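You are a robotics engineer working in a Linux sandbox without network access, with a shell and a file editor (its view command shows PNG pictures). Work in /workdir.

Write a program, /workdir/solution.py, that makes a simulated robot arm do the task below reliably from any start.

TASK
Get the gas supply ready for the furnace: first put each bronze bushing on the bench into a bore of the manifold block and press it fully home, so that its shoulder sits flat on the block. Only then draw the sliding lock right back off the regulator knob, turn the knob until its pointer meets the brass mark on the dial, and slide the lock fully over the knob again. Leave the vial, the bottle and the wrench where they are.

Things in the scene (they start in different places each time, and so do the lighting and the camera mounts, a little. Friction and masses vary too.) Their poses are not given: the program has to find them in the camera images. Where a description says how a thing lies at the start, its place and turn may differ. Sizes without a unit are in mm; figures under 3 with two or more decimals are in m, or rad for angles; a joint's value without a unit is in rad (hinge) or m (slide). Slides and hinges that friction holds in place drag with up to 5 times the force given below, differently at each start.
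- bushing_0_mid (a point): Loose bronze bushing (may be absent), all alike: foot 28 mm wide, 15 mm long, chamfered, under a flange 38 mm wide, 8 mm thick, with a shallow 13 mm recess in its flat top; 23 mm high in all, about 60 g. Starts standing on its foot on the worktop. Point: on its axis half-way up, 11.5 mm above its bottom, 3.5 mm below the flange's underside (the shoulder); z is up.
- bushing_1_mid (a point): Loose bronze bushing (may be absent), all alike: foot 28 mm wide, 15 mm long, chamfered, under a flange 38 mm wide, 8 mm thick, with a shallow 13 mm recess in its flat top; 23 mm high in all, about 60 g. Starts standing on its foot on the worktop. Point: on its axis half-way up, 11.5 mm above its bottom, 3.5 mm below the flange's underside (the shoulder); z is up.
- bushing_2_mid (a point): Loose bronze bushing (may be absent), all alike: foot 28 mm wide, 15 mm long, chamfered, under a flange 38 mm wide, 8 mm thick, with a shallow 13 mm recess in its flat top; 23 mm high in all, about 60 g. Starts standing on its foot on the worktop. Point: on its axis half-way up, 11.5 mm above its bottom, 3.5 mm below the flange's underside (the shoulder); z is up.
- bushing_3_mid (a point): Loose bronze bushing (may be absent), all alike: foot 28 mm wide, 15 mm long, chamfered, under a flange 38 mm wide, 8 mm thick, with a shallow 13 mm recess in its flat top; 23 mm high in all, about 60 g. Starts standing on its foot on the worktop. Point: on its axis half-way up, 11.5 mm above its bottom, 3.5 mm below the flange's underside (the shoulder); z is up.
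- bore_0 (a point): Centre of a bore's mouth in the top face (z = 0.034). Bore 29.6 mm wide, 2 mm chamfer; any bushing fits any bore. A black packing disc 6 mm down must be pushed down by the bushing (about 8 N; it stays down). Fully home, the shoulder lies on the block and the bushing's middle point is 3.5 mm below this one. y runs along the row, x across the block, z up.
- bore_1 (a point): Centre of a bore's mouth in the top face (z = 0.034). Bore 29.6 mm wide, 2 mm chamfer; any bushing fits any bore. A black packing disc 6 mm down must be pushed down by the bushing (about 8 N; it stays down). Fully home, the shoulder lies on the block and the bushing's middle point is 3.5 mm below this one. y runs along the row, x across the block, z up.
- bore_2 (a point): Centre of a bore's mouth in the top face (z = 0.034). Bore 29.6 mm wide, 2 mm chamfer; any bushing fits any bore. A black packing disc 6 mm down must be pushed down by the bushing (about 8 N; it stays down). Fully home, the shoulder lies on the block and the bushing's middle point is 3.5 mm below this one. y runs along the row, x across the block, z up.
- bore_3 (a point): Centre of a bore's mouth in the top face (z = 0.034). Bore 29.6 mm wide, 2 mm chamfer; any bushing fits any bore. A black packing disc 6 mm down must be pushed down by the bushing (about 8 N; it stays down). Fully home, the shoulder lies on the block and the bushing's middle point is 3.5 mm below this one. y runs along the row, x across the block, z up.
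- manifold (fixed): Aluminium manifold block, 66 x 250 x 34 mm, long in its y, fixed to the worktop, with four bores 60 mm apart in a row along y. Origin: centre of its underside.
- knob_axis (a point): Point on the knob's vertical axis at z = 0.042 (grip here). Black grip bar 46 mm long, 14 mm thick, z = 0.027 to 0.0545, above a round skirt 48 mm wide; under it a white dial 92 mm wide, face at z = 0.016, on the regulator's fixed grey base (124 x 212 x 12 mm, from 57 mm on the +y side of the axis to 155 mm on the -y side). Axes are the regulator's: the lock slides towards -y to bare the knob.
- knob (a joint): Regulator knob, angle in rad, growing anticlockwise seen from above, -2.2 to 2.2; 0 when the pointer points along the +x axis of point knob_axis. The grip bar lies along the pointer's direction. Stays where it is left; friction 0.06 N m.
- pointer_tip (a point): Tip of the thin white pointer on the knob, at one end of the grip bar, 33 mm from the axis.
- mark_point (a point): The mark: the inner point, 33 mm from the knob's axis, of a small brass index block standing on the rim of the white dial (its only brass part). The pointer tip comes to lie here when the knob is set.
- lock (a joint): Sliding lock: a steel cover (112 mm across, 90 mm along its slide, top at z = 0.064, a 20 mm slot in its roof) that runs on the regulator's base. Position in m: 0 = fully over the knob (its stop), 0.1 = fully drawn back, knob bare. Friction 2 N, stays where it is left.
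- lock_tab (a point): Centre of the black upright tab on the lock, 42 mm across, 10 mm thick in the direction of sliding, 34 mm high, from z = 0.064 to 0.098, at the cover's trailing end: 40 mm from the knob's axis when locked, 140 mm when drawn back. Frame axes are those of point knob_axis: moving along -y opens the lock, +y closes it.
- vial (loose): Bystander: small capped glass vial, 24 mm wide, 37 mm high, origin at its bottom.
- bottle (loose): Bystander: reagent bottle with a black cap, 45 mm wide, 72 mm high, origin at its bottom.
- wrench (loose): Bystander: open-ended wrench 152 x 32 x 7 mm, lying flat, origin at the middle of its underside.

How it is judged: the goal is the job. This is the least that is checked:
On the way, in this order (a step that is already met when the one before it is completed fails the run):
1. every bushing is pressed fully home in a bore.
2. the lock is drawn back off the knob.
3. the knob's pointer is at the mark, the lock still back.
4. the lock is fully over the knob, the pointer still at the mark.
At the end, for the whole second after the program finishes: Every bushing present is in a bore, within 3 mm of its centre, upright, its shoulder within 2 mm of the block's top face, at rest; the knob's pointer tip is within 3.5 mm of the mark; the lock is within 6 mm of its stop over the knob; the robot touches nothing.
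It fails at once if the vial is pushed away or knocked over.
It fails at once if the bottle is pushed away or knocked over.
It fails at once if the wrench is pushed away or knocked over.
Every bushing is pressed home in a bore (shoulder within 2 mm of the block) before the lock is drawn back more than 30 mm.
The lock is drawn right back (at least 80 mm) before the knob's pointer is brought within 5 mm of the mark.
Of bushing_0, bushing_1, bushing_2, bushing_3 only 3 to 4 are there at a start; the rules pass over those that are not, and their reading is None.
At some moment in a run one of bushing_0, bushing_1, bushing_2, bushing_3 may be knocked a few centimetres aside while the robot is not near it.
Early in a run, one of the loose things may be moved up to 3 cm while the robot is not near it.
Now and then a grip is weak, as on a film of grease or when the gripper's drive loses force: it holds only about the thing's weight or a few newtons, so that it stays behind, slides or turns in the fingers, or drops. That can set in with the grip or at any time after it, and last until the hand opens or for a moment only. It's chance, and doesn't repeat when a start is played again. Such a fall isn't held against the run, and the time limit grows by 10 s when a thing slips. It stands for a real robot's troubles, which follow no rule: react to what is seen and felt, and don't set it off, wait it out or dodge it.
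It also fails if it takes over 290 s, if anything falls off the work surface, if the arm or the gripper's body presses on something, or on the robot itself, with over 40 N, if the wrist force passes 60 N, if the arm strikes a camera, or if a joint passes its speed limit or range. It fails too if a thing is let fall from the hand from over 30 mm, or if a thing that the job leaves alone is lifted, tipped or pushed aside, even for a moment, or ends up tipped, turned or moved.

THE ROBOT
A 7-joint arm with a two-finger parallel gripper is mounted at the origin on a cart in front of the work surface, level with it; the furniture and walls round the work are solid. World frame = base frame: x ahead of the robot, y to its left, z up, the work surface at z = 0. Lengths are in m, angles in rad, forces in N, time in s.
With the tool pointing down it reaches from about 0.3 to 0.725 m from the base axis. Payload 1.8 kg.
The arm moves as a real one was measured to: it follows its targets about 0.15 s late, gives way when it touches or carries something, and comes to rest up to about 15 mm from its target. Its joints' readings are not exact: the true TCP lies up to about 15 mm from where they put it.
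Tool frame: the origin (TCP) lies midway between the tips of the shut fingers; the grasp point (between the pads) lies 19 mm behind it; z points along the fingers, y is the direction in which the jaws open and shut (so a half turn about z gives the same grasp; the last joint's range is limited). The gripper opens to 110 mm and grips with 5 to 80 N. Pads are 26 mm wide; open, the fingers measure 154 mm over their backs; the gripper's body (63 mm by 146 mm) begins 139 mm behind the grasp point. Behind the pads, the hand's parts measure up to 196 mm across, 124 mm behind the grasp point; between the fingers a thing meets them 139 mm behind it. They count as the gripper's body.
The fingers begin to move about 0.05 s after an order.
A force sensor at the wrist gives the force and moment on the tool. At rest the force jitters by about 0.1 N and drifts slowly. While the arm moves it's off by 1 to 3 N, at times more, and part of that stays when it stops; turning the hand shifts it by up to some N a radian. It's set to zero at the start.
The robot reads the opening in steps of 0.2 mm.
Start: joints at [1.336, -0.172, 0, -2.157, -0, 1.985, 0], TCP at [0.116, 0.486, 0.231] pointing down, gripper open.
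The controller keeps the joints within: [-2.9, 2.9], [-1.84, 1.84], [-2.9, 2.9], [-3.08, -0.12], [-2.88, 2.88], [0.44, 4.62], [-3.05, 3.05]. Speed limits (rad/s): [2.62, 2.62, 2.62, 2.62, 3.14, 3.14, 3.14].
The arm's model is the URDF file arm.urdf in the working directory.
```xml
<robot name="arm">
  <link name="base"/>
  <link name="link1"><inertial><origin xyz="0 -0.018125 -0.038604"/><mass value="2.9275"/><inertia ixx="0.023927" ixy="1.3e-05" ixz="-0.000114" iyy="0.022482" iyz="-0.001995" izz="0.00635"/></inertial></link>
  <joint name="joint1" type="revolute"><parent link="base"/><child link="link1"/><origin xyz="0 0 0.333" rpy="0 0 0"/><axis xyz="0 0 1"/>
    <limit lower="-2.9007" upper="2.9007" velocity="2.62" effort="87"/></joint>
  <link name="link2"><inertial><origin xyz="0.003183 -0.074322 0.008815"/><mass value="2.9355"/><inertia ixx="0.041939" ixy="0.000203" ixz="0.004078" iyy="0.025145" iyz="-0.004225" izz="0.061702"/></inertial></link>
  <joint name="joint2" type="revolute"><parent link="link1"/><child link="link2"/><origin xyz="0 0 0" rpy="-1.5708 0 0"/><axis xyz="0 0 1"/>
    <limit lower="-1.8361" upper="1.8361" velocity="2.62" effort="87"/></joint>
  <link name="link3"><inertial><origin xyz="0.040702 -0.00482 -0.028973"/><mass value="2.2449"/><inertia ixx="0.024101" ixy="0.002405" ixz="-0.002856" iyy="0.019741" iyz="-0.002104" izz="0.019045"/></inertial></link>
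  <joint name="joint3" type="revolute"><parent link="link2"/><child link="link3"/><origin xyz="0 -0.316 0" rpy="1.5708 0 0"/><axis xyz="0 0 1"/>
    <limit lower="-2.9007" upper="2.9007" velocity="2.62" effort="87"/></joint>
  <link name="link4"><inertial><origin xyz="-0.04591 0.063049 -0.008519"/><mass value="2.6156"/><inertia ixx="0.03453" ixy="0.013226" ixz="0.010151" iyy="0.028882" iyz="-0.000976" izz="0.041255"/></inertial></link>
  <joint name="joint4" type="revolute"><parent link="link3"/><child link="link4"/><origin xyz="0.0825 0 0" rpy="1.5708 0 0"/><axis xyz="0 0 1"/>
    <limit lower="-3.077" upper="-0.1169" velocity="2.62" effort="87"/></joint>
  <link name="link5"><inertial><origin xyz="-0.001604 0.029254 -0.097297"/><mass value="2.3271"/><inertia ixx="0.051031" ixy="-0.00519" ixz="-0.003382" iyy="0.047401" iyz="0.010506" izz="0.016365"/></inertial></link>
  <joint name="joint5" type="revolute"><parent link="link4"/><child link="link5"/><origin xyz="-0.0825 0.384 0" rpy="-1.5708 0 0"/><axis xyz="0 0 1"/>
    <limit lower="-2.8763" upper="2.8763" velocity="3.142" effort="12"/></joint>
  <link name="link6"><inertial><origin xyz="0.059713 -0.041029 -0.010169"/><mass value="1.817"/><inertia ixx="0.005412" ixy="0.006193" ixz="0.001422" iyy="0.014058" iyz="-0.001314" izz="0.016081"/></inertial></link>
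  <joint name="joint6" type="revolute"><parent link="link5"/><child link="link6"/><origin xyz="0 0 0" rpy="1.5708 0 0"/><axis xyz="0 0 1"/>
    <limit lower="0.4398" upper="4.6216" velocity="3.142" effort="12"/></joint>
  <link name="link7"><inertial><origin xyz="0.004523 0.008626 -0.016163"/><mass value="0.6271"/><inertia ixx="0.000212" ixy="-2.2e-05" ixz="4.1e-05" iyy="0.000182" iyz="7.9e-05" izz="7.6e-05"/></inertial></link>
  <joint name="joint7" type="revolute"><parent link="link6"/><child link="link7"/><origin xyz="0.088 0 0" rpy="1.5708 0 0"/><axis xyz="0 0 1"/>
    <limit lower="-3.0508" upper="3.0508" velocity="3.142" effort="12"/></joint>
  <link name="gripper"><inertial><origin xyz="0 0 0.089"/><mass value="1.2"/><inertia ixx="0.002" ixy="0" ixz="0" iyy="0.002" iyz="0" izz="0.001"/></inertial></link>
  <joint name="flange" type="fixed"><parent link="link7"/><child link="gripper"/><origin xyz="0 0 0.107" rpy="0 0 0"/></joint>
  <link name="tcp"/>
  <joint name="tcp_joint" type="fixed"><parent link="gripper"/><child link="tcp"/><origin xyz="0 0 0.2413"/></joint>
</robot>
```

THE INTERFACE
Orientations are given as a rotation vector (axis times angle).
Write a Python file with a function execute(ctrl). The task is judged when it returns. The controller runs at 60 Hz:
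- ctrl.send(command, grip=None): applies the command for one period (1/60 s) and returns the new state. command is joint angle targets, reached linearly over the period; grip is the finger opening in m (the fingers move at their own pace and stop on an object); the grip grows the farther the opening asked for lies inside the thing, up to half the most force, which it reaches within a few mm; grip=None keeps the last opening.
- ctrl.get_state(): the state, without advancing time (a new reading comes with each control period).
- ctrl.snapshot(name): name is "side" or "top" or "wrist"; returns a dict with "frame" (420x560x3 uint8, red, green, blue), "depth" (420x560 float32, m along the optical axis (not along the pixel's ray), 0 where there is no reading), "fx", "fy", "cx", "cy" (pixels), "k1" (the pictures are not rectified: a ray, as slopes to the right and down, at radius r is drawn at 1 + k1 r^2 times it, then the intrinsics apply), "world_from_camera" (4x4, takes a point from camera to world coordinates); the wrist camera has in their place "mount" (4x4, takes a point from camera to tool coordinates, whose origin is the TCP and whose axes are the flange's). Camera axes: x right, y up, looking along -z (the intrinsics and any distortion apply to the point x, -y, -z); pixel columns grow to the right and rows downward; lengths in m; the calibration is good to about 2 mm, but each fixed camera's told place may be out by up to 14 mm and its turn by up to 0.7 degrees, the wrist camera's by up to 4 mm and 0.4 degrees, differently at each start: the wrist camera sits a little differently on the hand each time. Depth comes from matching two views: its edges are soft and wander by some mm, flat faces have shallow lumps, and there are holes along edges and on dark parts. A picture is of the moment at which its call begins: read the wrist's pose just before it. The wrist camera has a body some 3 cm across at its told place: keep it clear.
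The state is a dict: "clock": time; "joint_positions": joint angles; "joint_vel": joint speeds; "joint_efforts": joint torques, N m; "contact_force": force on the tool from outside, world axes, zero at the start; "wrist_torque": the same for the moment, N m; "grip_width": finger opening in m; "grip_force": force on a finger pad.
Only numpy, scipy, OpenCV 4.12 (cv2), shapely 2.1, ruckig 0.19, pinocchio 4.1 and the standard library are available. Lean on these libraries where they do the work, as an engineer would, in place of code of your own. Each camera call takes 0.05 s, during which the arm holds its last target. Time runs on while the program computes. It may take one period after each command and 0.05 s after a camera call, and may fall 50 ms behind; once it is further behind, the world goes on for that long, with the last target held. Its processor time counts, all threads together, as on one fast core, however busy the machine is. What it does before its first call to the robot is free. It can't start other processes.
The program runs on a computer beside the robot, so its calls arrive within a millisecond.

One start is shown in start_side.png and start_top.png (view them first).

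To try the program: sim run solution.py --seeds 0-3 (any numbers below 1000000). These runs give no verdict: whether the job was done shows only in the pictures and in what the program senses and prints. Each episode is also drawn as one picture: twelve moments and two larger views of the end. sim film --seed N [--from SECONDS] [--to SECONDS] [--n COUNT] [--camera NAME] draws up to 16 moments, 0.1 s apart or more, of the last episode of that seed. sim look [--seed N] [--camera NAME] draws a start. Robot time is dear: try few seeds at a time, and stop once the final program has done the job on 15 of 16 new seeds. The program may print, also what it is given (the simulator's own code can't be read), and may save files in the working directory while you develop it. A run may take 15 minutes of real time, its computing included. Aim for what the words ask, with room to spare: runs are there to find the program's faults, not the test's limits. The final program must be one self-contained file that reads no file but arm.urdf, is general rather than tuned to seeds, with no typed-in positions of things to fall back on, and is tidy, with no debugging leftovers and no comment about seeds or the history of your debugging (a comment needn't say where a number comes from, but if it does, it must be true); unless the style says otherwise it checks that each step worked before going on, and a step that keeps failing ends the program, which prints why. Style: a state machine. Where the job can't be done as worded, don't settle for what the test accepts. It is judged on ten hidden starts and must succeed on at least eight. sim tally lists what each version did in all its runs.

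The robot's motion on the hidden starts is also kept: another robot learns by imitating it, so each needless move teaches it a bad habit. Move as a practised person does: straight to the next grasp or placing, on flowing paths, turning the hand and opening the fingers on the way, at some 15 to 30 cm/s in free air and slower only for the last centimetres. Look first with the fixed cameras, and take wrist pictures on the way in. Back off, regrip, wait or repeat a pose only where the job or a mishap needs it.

View /workdir/start_side.png

View /workdir/start_top.png

```bash
cd /workdir; ls -la; sim --help; sim run --help; sim look --help; sim film --help; nproc; python3 -V; python3 -c "import matplotlib; print(matplotlib.__version__)"
```

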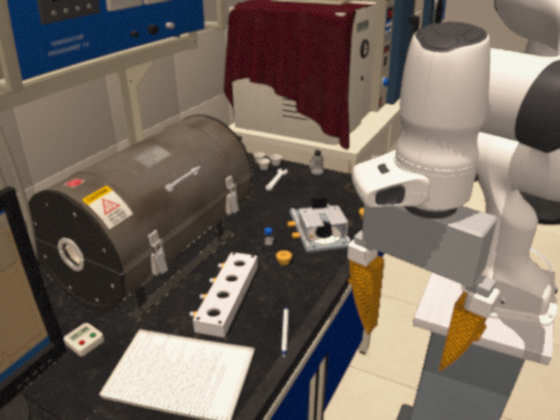

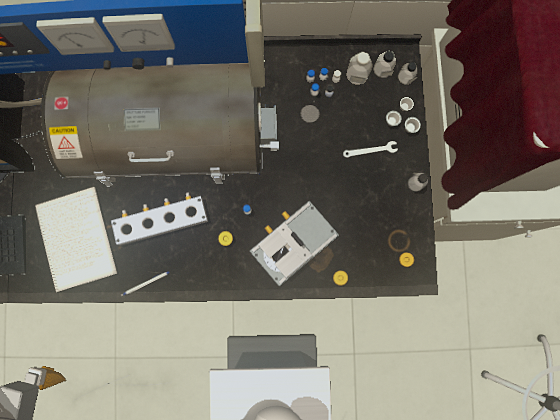

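```text
total 712
drwxr-xr-x  3 agent agent   4096 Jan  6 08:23 .
drwxr-xr-x 23 root  root    4096 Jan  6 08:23 ..
-rw-r--r--  1 agent agent   3548 Jan  1  1970 arm.urdf
drwxr-xr-x  2 agent agent   4096 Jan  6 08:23 pics
-rw-r--r--  1 agent agent 367165 Jan  1  1970 start_side.png
-rw-r--r--  1 agent agent 344048 Jan  1  1970 start_top.png
usage: sim [-h] {run,look,film,tally} ...

positional arguments:
  {run,look,film,tally}

options:
  -h, --help            show this help message and exit
usage: sim run [-h] [--seeds SEEDS] [--film] program

positional arguments:
  program

options:
  -h, --help     show this help message and exit
  --seeds SEEDS
  --film
usage: sim look [-h] [--seed SEED] [--camera CAMERA]

options:
  -h, --help       show this help message and exit
  --seed SEED
  --camera CAMERA
usage: sim film [-h] [--seed SEED] [--from START] [--to STOP] [--n N]
                [--camera CAMERA]

options:
  -h, --help       show this help message and exit
  --seed SEED
  --from START
  --to STOP
  --n N
  --camera CAMERA
4
Python 3.13.15
Traceback (most recent call last):
  File "<string>", line 1, in <module>
    import matplotlib; print(matplotlib.__version__)
    ^^^^^^^^^^^^^^^^^
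ModuleNotFoundError: No module named 'matplotlib'
```

```bash
cd /workdir; mkdir -p data dev; cat > dev/grab.py <<'E'
import numpy as np, pickle, os, glob
def execute(ctrl):
    d={'state':ctrl.get_state()}
    for n in ('top','side','wrist'):
        d[n]=ctrl.snapshot(n)
    d['top2']=ctrl.snapshot('top')
    k=len(glob.glob('data/start_*.pkl'))
    import time
    fn='data/start_%d.pkl'%int(d['top']['frame'].astype(int).sum())
    pickle.dump(d,open(fn,'wb'))
    print(fn)
    print(d['state'])
    for n in ('top','side','wrist'):
        print(n,{k:v for k,v in d[n].items() if k not in('frame','depth')})
E
time sim run dev/grab.py --seeds 0-7 > log.txt; head -80 log.txt; grep -n "data/\|seed" log.txt; ls data pics
```

```text
seed 0: ran (1.5 s)
  peaks (forces smoothed over 0.04 s; joint_speed as a share of its limit): {'wrist_N': 0.04, 'joint_speed': 0.0}
  printed:
    data/start_84402528.pkl
    {'clock': 0.0, 'joint_positions': array([ 1.33599332e+00, -1.67673760e-01,  1.27299473e-05, -2.15609902e+00,
           -1.83841834e-07,  1.98537844e+00,  1.25302184e-05]), 'joint_vel': array([-0.00139484, -0.00101263, -0.00109698, -0.0002806 ,  0.00068312,
            0.00247471,  0.00048906]), 'joint_efforts': array([-8.88874591e-03, -2.81033943e+01, -1.55511183e-01,  2.55288780e+01,
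            7.38221557e-01,  2.68564750e+00, -4.97502389e-02]), 'contact_force': array([0., 0., 0.]), 'wrist_torque': array([-0.00293435, -0.00189805, -0.00441373]), 'grip_force': 0.0, 'grip_width': 0.11046600000000001}
    top {'fx': 512.5508721248314, 'fy': 512.5508721248314, 'cx': 271.29429940346427, 'cy': 208.1203407024588, 'k1': -0.11236380231819583, 'world_from_camera': array([[-0.0030679 ,  0.98813145, -0.15358002,  0.38682538],
           [-0.99999417, -0.0028009 ,  0.00195482, -0.01057384],
           [ 0.00150146,  0.15358512,  0.98813428,  1.37863988],
           [ 0.        ,  0.        ,  0.        ,  1.        ]])}
    side {'fx': 477.536293897753, 'fy': 477.536293897753, 'cx': 282.00909438993136, 'cy': 208.85459105578033, 'k1': -0.15308289745795248, 'world_from_camera': array([[-0.89166946,  0.21224058, -0.39984936,  0.03206729],
           [-0.45258127, -0.43705196,  0.77727458,  0.99619535],
           [-0.00978574,  0.87403634,  0.48576199,  0.71209175],
           [ 0.        ,  0.        ,  0.        ,  1.        ]])}
    wrist {'fx': 338.7445912321366, 'fy': 338.7445912321366, 'cx': 279.19663133187146, 'cy': 215.6883631069616, 'k1': -0.015495849329410599, 'mount': array([[ 6.13937088e-04,  9.75164993e-01,  2.21478801e-01,
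             7.42060926e-02],
           [ 9.99999681e-01, -4.85641989e-04, -6.33721262e-04,
            -2.16546303e-02],
           [-5.10423385e-04,  2.21479120e-01, -9.75164980e-01,
            -2.21140951e-01],
           [ 0.00000000e+00,  0.00000000e+00,  0.00000000e+00,
             1.00000000e+00]])}
seed 1: ran (1.5 s)
  peaks (forces smoothed over 0.04 s; joint_speed as a share of its limit): {'wrist_N': 0.04, 'joint_speed': 0.0}
  printed:
    data/start_85178318.pkl
    {'clock': 0.0, 'joint_positions': array([ 1.33600136e+00, -1.67666392e-01,  1.51723179e-06, -2.15610703e+00,
            2.08740414e-06,  1.98539970e+00, -3.36174210e-06]), 'joint_vel': array([-0.00118193, -0.00047192,  0.00168081,  0.00097895,  0.00086588,
            0.00136955,  0.00090619]), 'joint_efforts': array([-7.47624913e-03, -2.80928840e+01, -1.50458490e-01,  2.55413894e+01,
            7.47584014e-01,  2.68968420e+00, -4.99148022e-02]), 'contact_force': array([0., 0., 0.]), 'wrist_torque': array([ 0.00435552, -0.00996522,  0.00294831]), 'grip_force': 0.0, 'grip_width': 0.11046600000000001}
    top {'fx': 512.5508721248314, 'fy': 512.5508721248314, 'cx': 271.29429940346427, 'cy': 208.1203407024588, 'k1': -0.11236380231819583, 'world_from_camera': array([[-1.88697364e-02,  9.91339435e-01, -1.29961752e-01,
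             3.76707401e-01],
           [-9.99821335e-01, -1.88538587e-02,  1.35263955e-03,
            -1.82445565e-02],
           [-1.10935558e-03,  1.29964057e-01,  9.91518085e-01,
             1.36780417e+00],
           [ 0.00000000e+00,  0.00000000e+00,  0.00000000e+00,
             1.00000000e+00]])}
    side {'fx': 477.536293897753, 'fy': 477.536293897753, 'cx': 282.00909438993136, 'cy': 208.85459105578033, 'k1': -0.15308289745795248, 'world_from_camera': array([[-0.90080263,  0.21376348, -0.37796799,  0.04987278],
           [-0.43421365, -0.45069696,  0.77995561,  1.00035535],
           [-0.003623  ,  0.86670493,  0.49880802,  0.73625572],
           [ 0.        ,  0.        ,  0.        ,  1.        ]])}
    wrist {'fx': 338.7445912321366, 'fy': 338.7445912321366, 'cx': 279.19663133187146, 'cy': 215.6883631069616, 'k1': -0.015495849329410599, 'mount': array([[ 6.13937088e-04,  9.75164993e-01,  2.21478801e-01,
             7.42061136e-02],
           [ 9.99999681e-01, -4.85641989e-04, -6.33721262e-04,
            -2.16553565e-02],
           [-5.10423385e-04,  2.21479120e-01, -9.75164980e-01,
            -2.21142942e-01],
           [ 0.00000000e+00,  0.00000000e+00,  0.00000000e+00,
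             1.00000000e+00]])}
seed 2: ran (1.5 s)
  peaks (forces smoothed over 0.04 s; joint_speed as a share of its limit): {'wrist_N': 0.04, 'joint_speed': 0.0}
  printed:
    data/start_84337475.pkl
    {'clock': 0.0, 'joint_positions': array([ 1.33601218e+00, -1.67666117e-01,  6.68833642e-06, -2.15609977e+00,
           -6.66009541e-06,  1.98540615e+00,  1.99654242e-06]), 'joint_vel': array([ 0.00096872,  0.00010899,  0.00098135, -0.00134204,  0.00068615,
            0.00062666,  0.00045613]), 'joint_efforts': array([-9.07835607e-03, -2.81025313e+01, -1.66166991e-01,  2.55287634e+01,
            7.41100970e-01,  2.68636082e+00, -6.11188090e-02]), 'contact_force': array([0., 0., 0.]), 'wrist_torque': array([ 0.00109692,  0.00572271, -0.0031168 ]), 'grip_force': 0.0, 'grip_width': 0.11046600000000001}
    top {'fx': 512.5508721248314, 'fy': 512.5508721248314, 'cx': 271.29429940346427, 'cy': 208.1203407024588, 'k1': -0.11236380231819583, 'world_from_camera': array([[-0.03038948,  0.98769266, -0.15342648,  0.36999246],
           [-0.99949381, -0.03147352, -0.00464109, -0.02959497],
           [-0.00941284,  0.15320778,  0.98814917,  1.40561114],
           [ 0.        ,  0.        ,  0.        ,  1.        ]])}
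    side {'fx': 477.536293897753, 'fy': 477.536293897753, 'cx': 282.00909438993136, 'cy': 208.85459105578033, 'k1': -0.15308289745795248, 'world_from_camera': array([[-0.88858215,  0.2042237 , -0.41074863,  0.05716506],
           [-0.45783001, -0.45050996,  0.76644142,  1.00023108],
           [-0.02852085,  0.86909922,  0.49381485,  0.73275774],
           [ 0.        ,  0.        ,  0.        ,  1.        ]])}
    wrist {'fx': 338.7445912321366, 'fy': 338.7445912321366, 'cx': 279.19663133187146, 'cy': 215.6883631069616, 'k1': -0.015495849329410599, 'mount': array([[ 6.13937088e-04,  9.75164993e-01,  2.21478801e-01,
             7.42037617e-02],
           [ 9.99999681e-01, -4.85641989e-04, -6.33721262e-04,
            -2.16603299e-02],
           [-5.10423385e-04,  2.21479120e-01, -9.75164980e-01,
            -2.21143193e-01],
           [ 0.00000000e+00,  0.00000000e+00,  0.00000000e+00,
             1.00000000e+00]])}
seed 3: ran (1.5 s)
  peaks (forces smoothed over 0.04 s; joint_speed as a share of its limit): {'wrist_N': 0.04, 'joint_speed': 0.0}
  printed:
    data/start_84637531.pkl
1:seed 0: ran (1.5 s)
4:    data/start_84402528.pkl
25:seed 1: ran (1.5 s)
28:    data/start_85178318.pkl
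53:seed 2: ran (1.5 s)
56:    data/start_84337475.pkl
77:seed 3: ran (1.5 s)
80:    data/start_84637531.pkl
105:seed 4: ran (1.5 s)
108:    data/start_77760249.pkl
129:seed 5: ran (1.5 s)
132:    data/start_78251498.pkl
157:seed 6: ran (1.5 s)
160:    data/start_81406439.pkl
185:seed 7: ran (1.5 s)
188:    data/start_80846180.pkl
data:
start_77760249.pkl
start_78251498.pkl
start_80846180.pkl
start_81406439.pkl
start_84337475.pkl
start_84402528.pkl
start_84637531.pkl
start_85178318.pkl

pics:

real	0m9.416s
user	0m0.019s
sys	0m0.004s
```

```bash
cd /workdir; i=0; for f in $(grep -o "data/start_.*pkl" log.txt); do mv $f data/s$i.pkl; i=$((i+1)); done
cat > dev/v1.py <<'E'
import pickle,cv2,numpy as np
ims=[]
for i in range(8):
    d=pickle.load(open(f'data/s{i}.pkl','rb'))
    ims.append(cv2.resize(d['top']['frame'][90:330,40:480,::-1],None,fx=2,fy=2,interpolation=cv2.INTER_CUBIC))
cv2.imwrite('a.png',np.vstack([np.hstack(ims[i:i+2]) for i in range(0,8,2)]))
d=pickle.load(open(f'data/s0.pkl','rb'))
r=[]
for n in('top','side','wrist'):
    z=d[n]['depth']; v=z[z>0]; lo,hi=np.percentile(v,[2,70])
    if n=='top':lo,hi=1.25,1.5
    c=cv2.applyColorMap(np.clip((z-lo)/(hi-lo)*255,0,255).astype(np.uint8),cv2.COLORMAP_TURBO); c[z==0]=0
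    r.append(np.hstack([d[n]['frame'][...,::-1],c]))
cv2.imwrite('b.png',np.vstack(r))
E
python3 dev/v1.py
```

View /workdir/a.png

View /workdir/b.png

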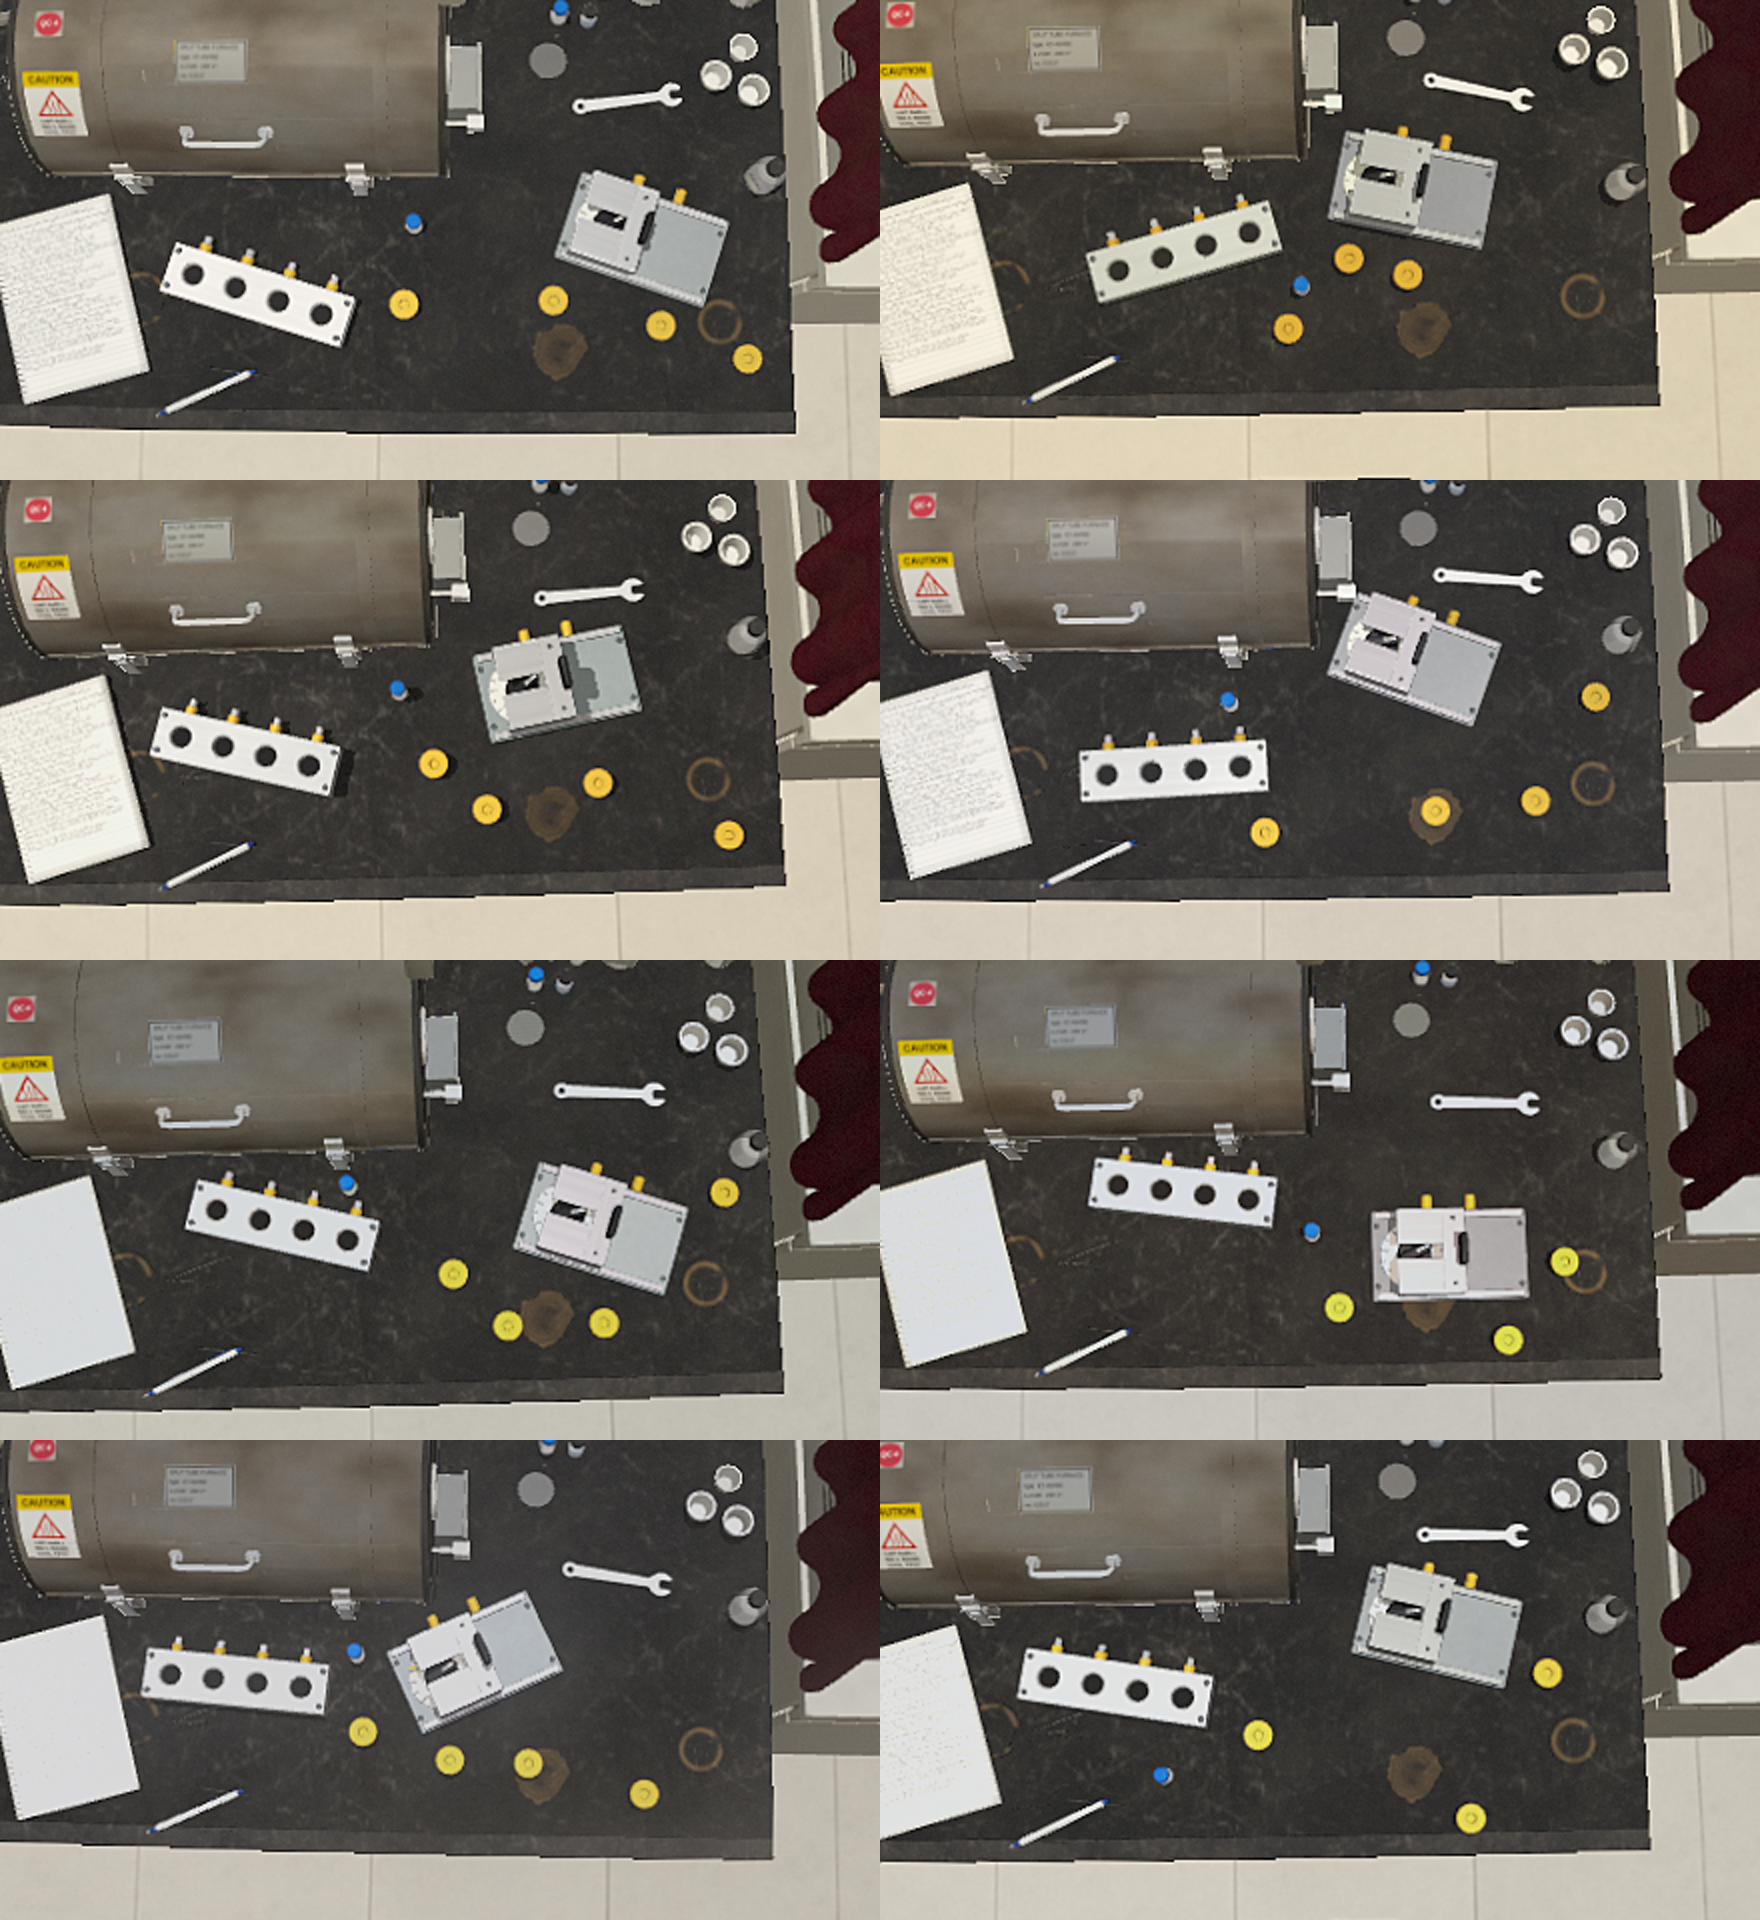

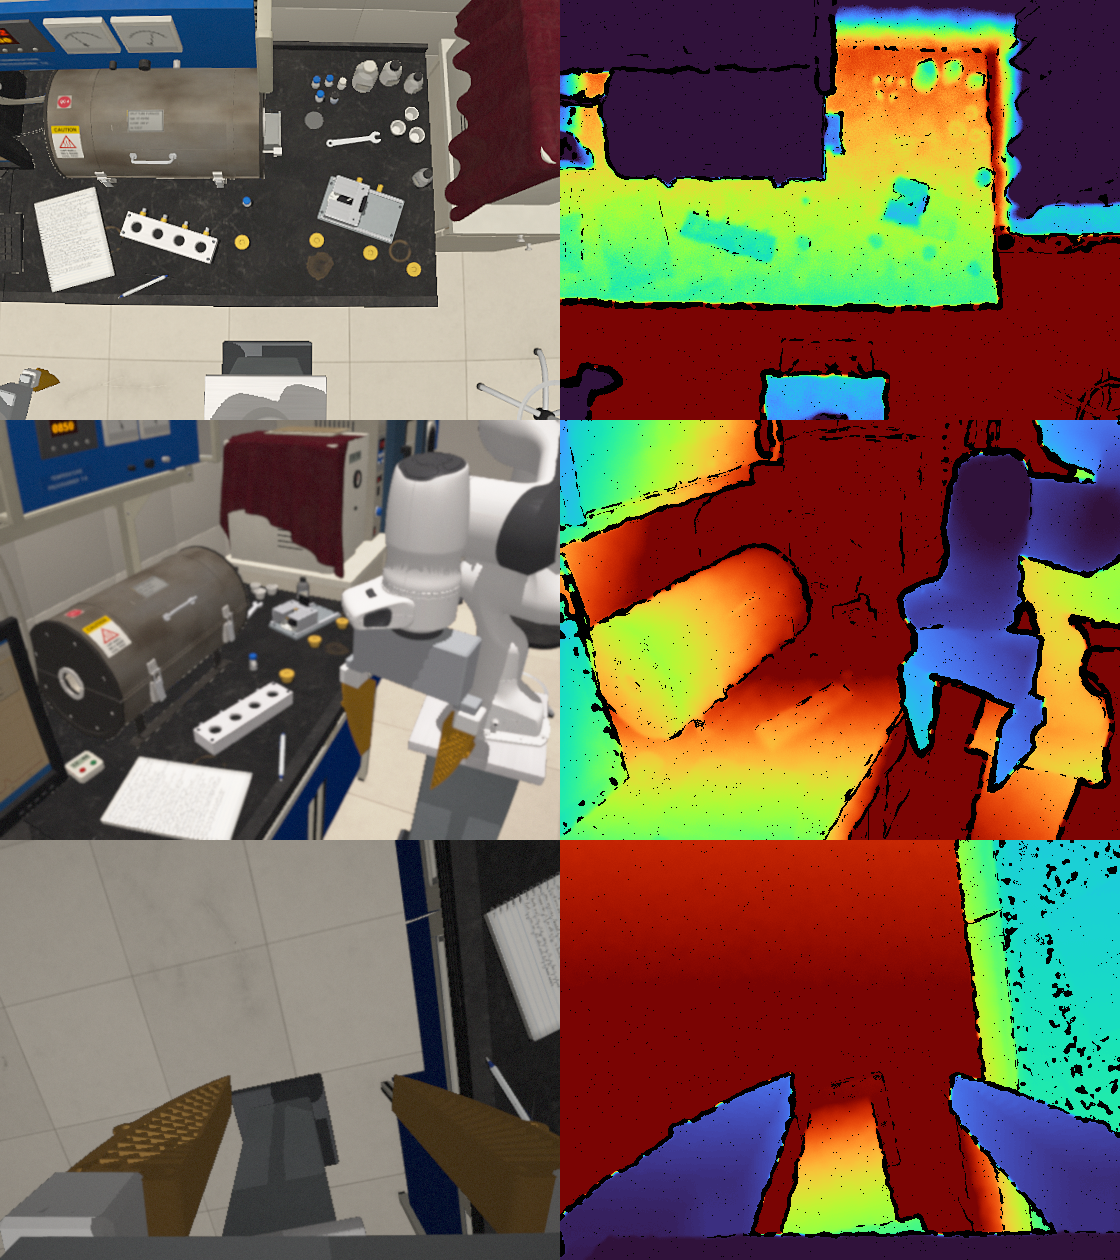

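```bash
cd /workdir; cat > dev/v2.py <<'E'
import pickle,cv2,numpy as np
def rays(s):
    u,v=np.meshgrid(np.arange(560),np.arange(420))
    xd=(u-s['cx'])/s['fx'];yd=(v-s['cy'])/s['fy'];x,y=xd.copy(),yd.copy()
    for _ in range(12):
        f=1+s['k1']*(x*x+y*y);x=xd/f;y=yd/f
    return np.dstack([x,-y,-np.ones_like(x)])
def cloud(s,T): return (rays(s)*s['depth'][...,None])@T[:3,:3].T+T[:3,3]
if __name__=='__main__':
  out=[]
  for i in (0,5):
    d=pickle.load(open(f'data/s{i}.pkl','rb'))
    s=d['top'];P=cloud(s,s['world_from_camera']);ok=s['depth']>0
    m=ok&(abs(P[...,2])<.02)&(P[...,0]>.3)&(P[...,0]<.9)&(abs(P[...,1])<.45)
    A=np.c_[P[m][:,:2],np.ones(m.sum())];c=np.linalg.lstsq(A,P[m][:,2],rcond=None)[0];print(c,np.std(A@c-P[m][:,2]))
    H=np.full((200,300),-1.);
    s2=d['side'];P2=cloud(s2,s2['world_from_camera'])
    for Q in (P[ok],):
        r=((1.1-Q[:,0])/.005).astype(int);cc=((.75-Q[:,1])/.005).astype(int);k=(r>=0)&(r<200)&(cc>=0)&(cc<300)
        np.maximum.at(H,(r[k],cc[k]),Q[k,2])
    im=cv2.applyColorMap(np.clip(H/.4*255,0,255).astype(np.uint8),cv2.COLORMAP_TURBO);im[H<-.1]=0
    im=cv2.resize(im,None,fx=4,fy=4,interpolation=0)
    for x in np.arange(.2,1.1,.1): cv2.line(im,(0,int((1.1-x)*800)),(1200,int((1.1-x)*800)),(90,90,90));cv2.putText(im,'%.1f'%x,(0,int((1.1-x)*800)),0,.5,(255,255,255))
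    for y in np.arange(-.7,.75,.1): cv2.line(im,(int((.75-y)*800),0),(int((.75-y)*800),800),(90,90,90));cv2.putText(im,'%.1f'%y,(int((.75-y)*800),790),0,.5,(255,255,255))
    out.append(im)
    print(np.round(H[60:115,105:130].max(1),3), 1.1-60*.005)
    Q=P2[(s2['depth']>0)&(abs(P2[...,1]-.2)<.05)&(P2[...,0]>.5)&(P2[...,0]<1.2)]
    for z in np.arange(0.02,.8,.03):
        k=abs(Q[:,2]-z)<.015
        if k.any():print('%.2f %.3f'%(z,np.percentile(Q[k,0],3)),end=' | ')
  cv2.imwrite('a.png',np.vstack(out))
E
python3 dev/v2.py
```

View /workdir/a.png

```text
[-0.00178999  0.00083833  0.0111816 ] 0.004323267183803055
[0.468 0.488 0.513 0.74  0.745 0.745 0.744 0.744 0.727 0.725 0.691 0.318
 0.32  0.314 0.314 0.311 0.307 0.304 0.302 0.298 0.298 0.293 0.289 0.288
 0.281 0.274 0.273 0.271 0.259 0.222 0.209 0.19  0.016 0.019 0.015 0.019
 0.017 0.015 0.018 0.018 0.018 0.017 0.018 0.018 0.017 0.015 0.021 0.027
 0.029 0.033 0.04  0.041 0.049 0.048 0.048] 0.8
0.02 0.501 | 0.05 0.679 | 0.08 0.657 | 0.11 0.645 | 0.14 0.643 | 0.17 0.645 | 0.20 0.647 | 0.23 0.658 | 0.26 0.661 | 0.29 0.716 | 0.32 1.066 | 0.35 1.067 | 0.38 1.045 | 0.41 1.021 | 0.47 0.794 | 0.50 0.786 | 0.53 0.746 | 0.56 0.746 | 0.59 0.752 | 0.62 0.746 | 0.65 0.748 | [-0.00324533 -0.00104364 -0.0054159 ] 0.006746731243168669
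[ 0.445  0.715  0.719  0.725  0.728  0.731  0.73   0.729  0.73   0.724
  0.71   0.71   0.302  0.301  0.298  0.296  0.295  0.292  0.289  0.286
  0.284  0.28   0.277  0.274  0.268  0.264  0.259  0.259  0.259  0.232
  0.219  0.209  0.198  0.182  0.175  0.027  0.03   0.029  0.032  0.033
  0.032  0.032  0.03   0.031  0.031  0.033  0.035  0.032  0.031  0.027
  0.002 -0.002 -0.001 -0.004 -0.002] 0.8
0.02 0.556 | 0.05 0.562 | 0.08 0.668 | 0.11 0.649 | 0.14 0.639 | 0.17 0.636 | 0.20 0.641 | 0.23 0.645 | 0.26 0.657 | 0.29 0.685 | 0.32 0.733 | 0.35 1.067 | 0.38 1.061 | 0.41 1.030 | 0.47 0.812 | 0.50 0.793 | 0.53 0.753 | 0.56 0.743 | 0.59 0.751 | 0.62 0.744 | 0.65 0.742 |
```

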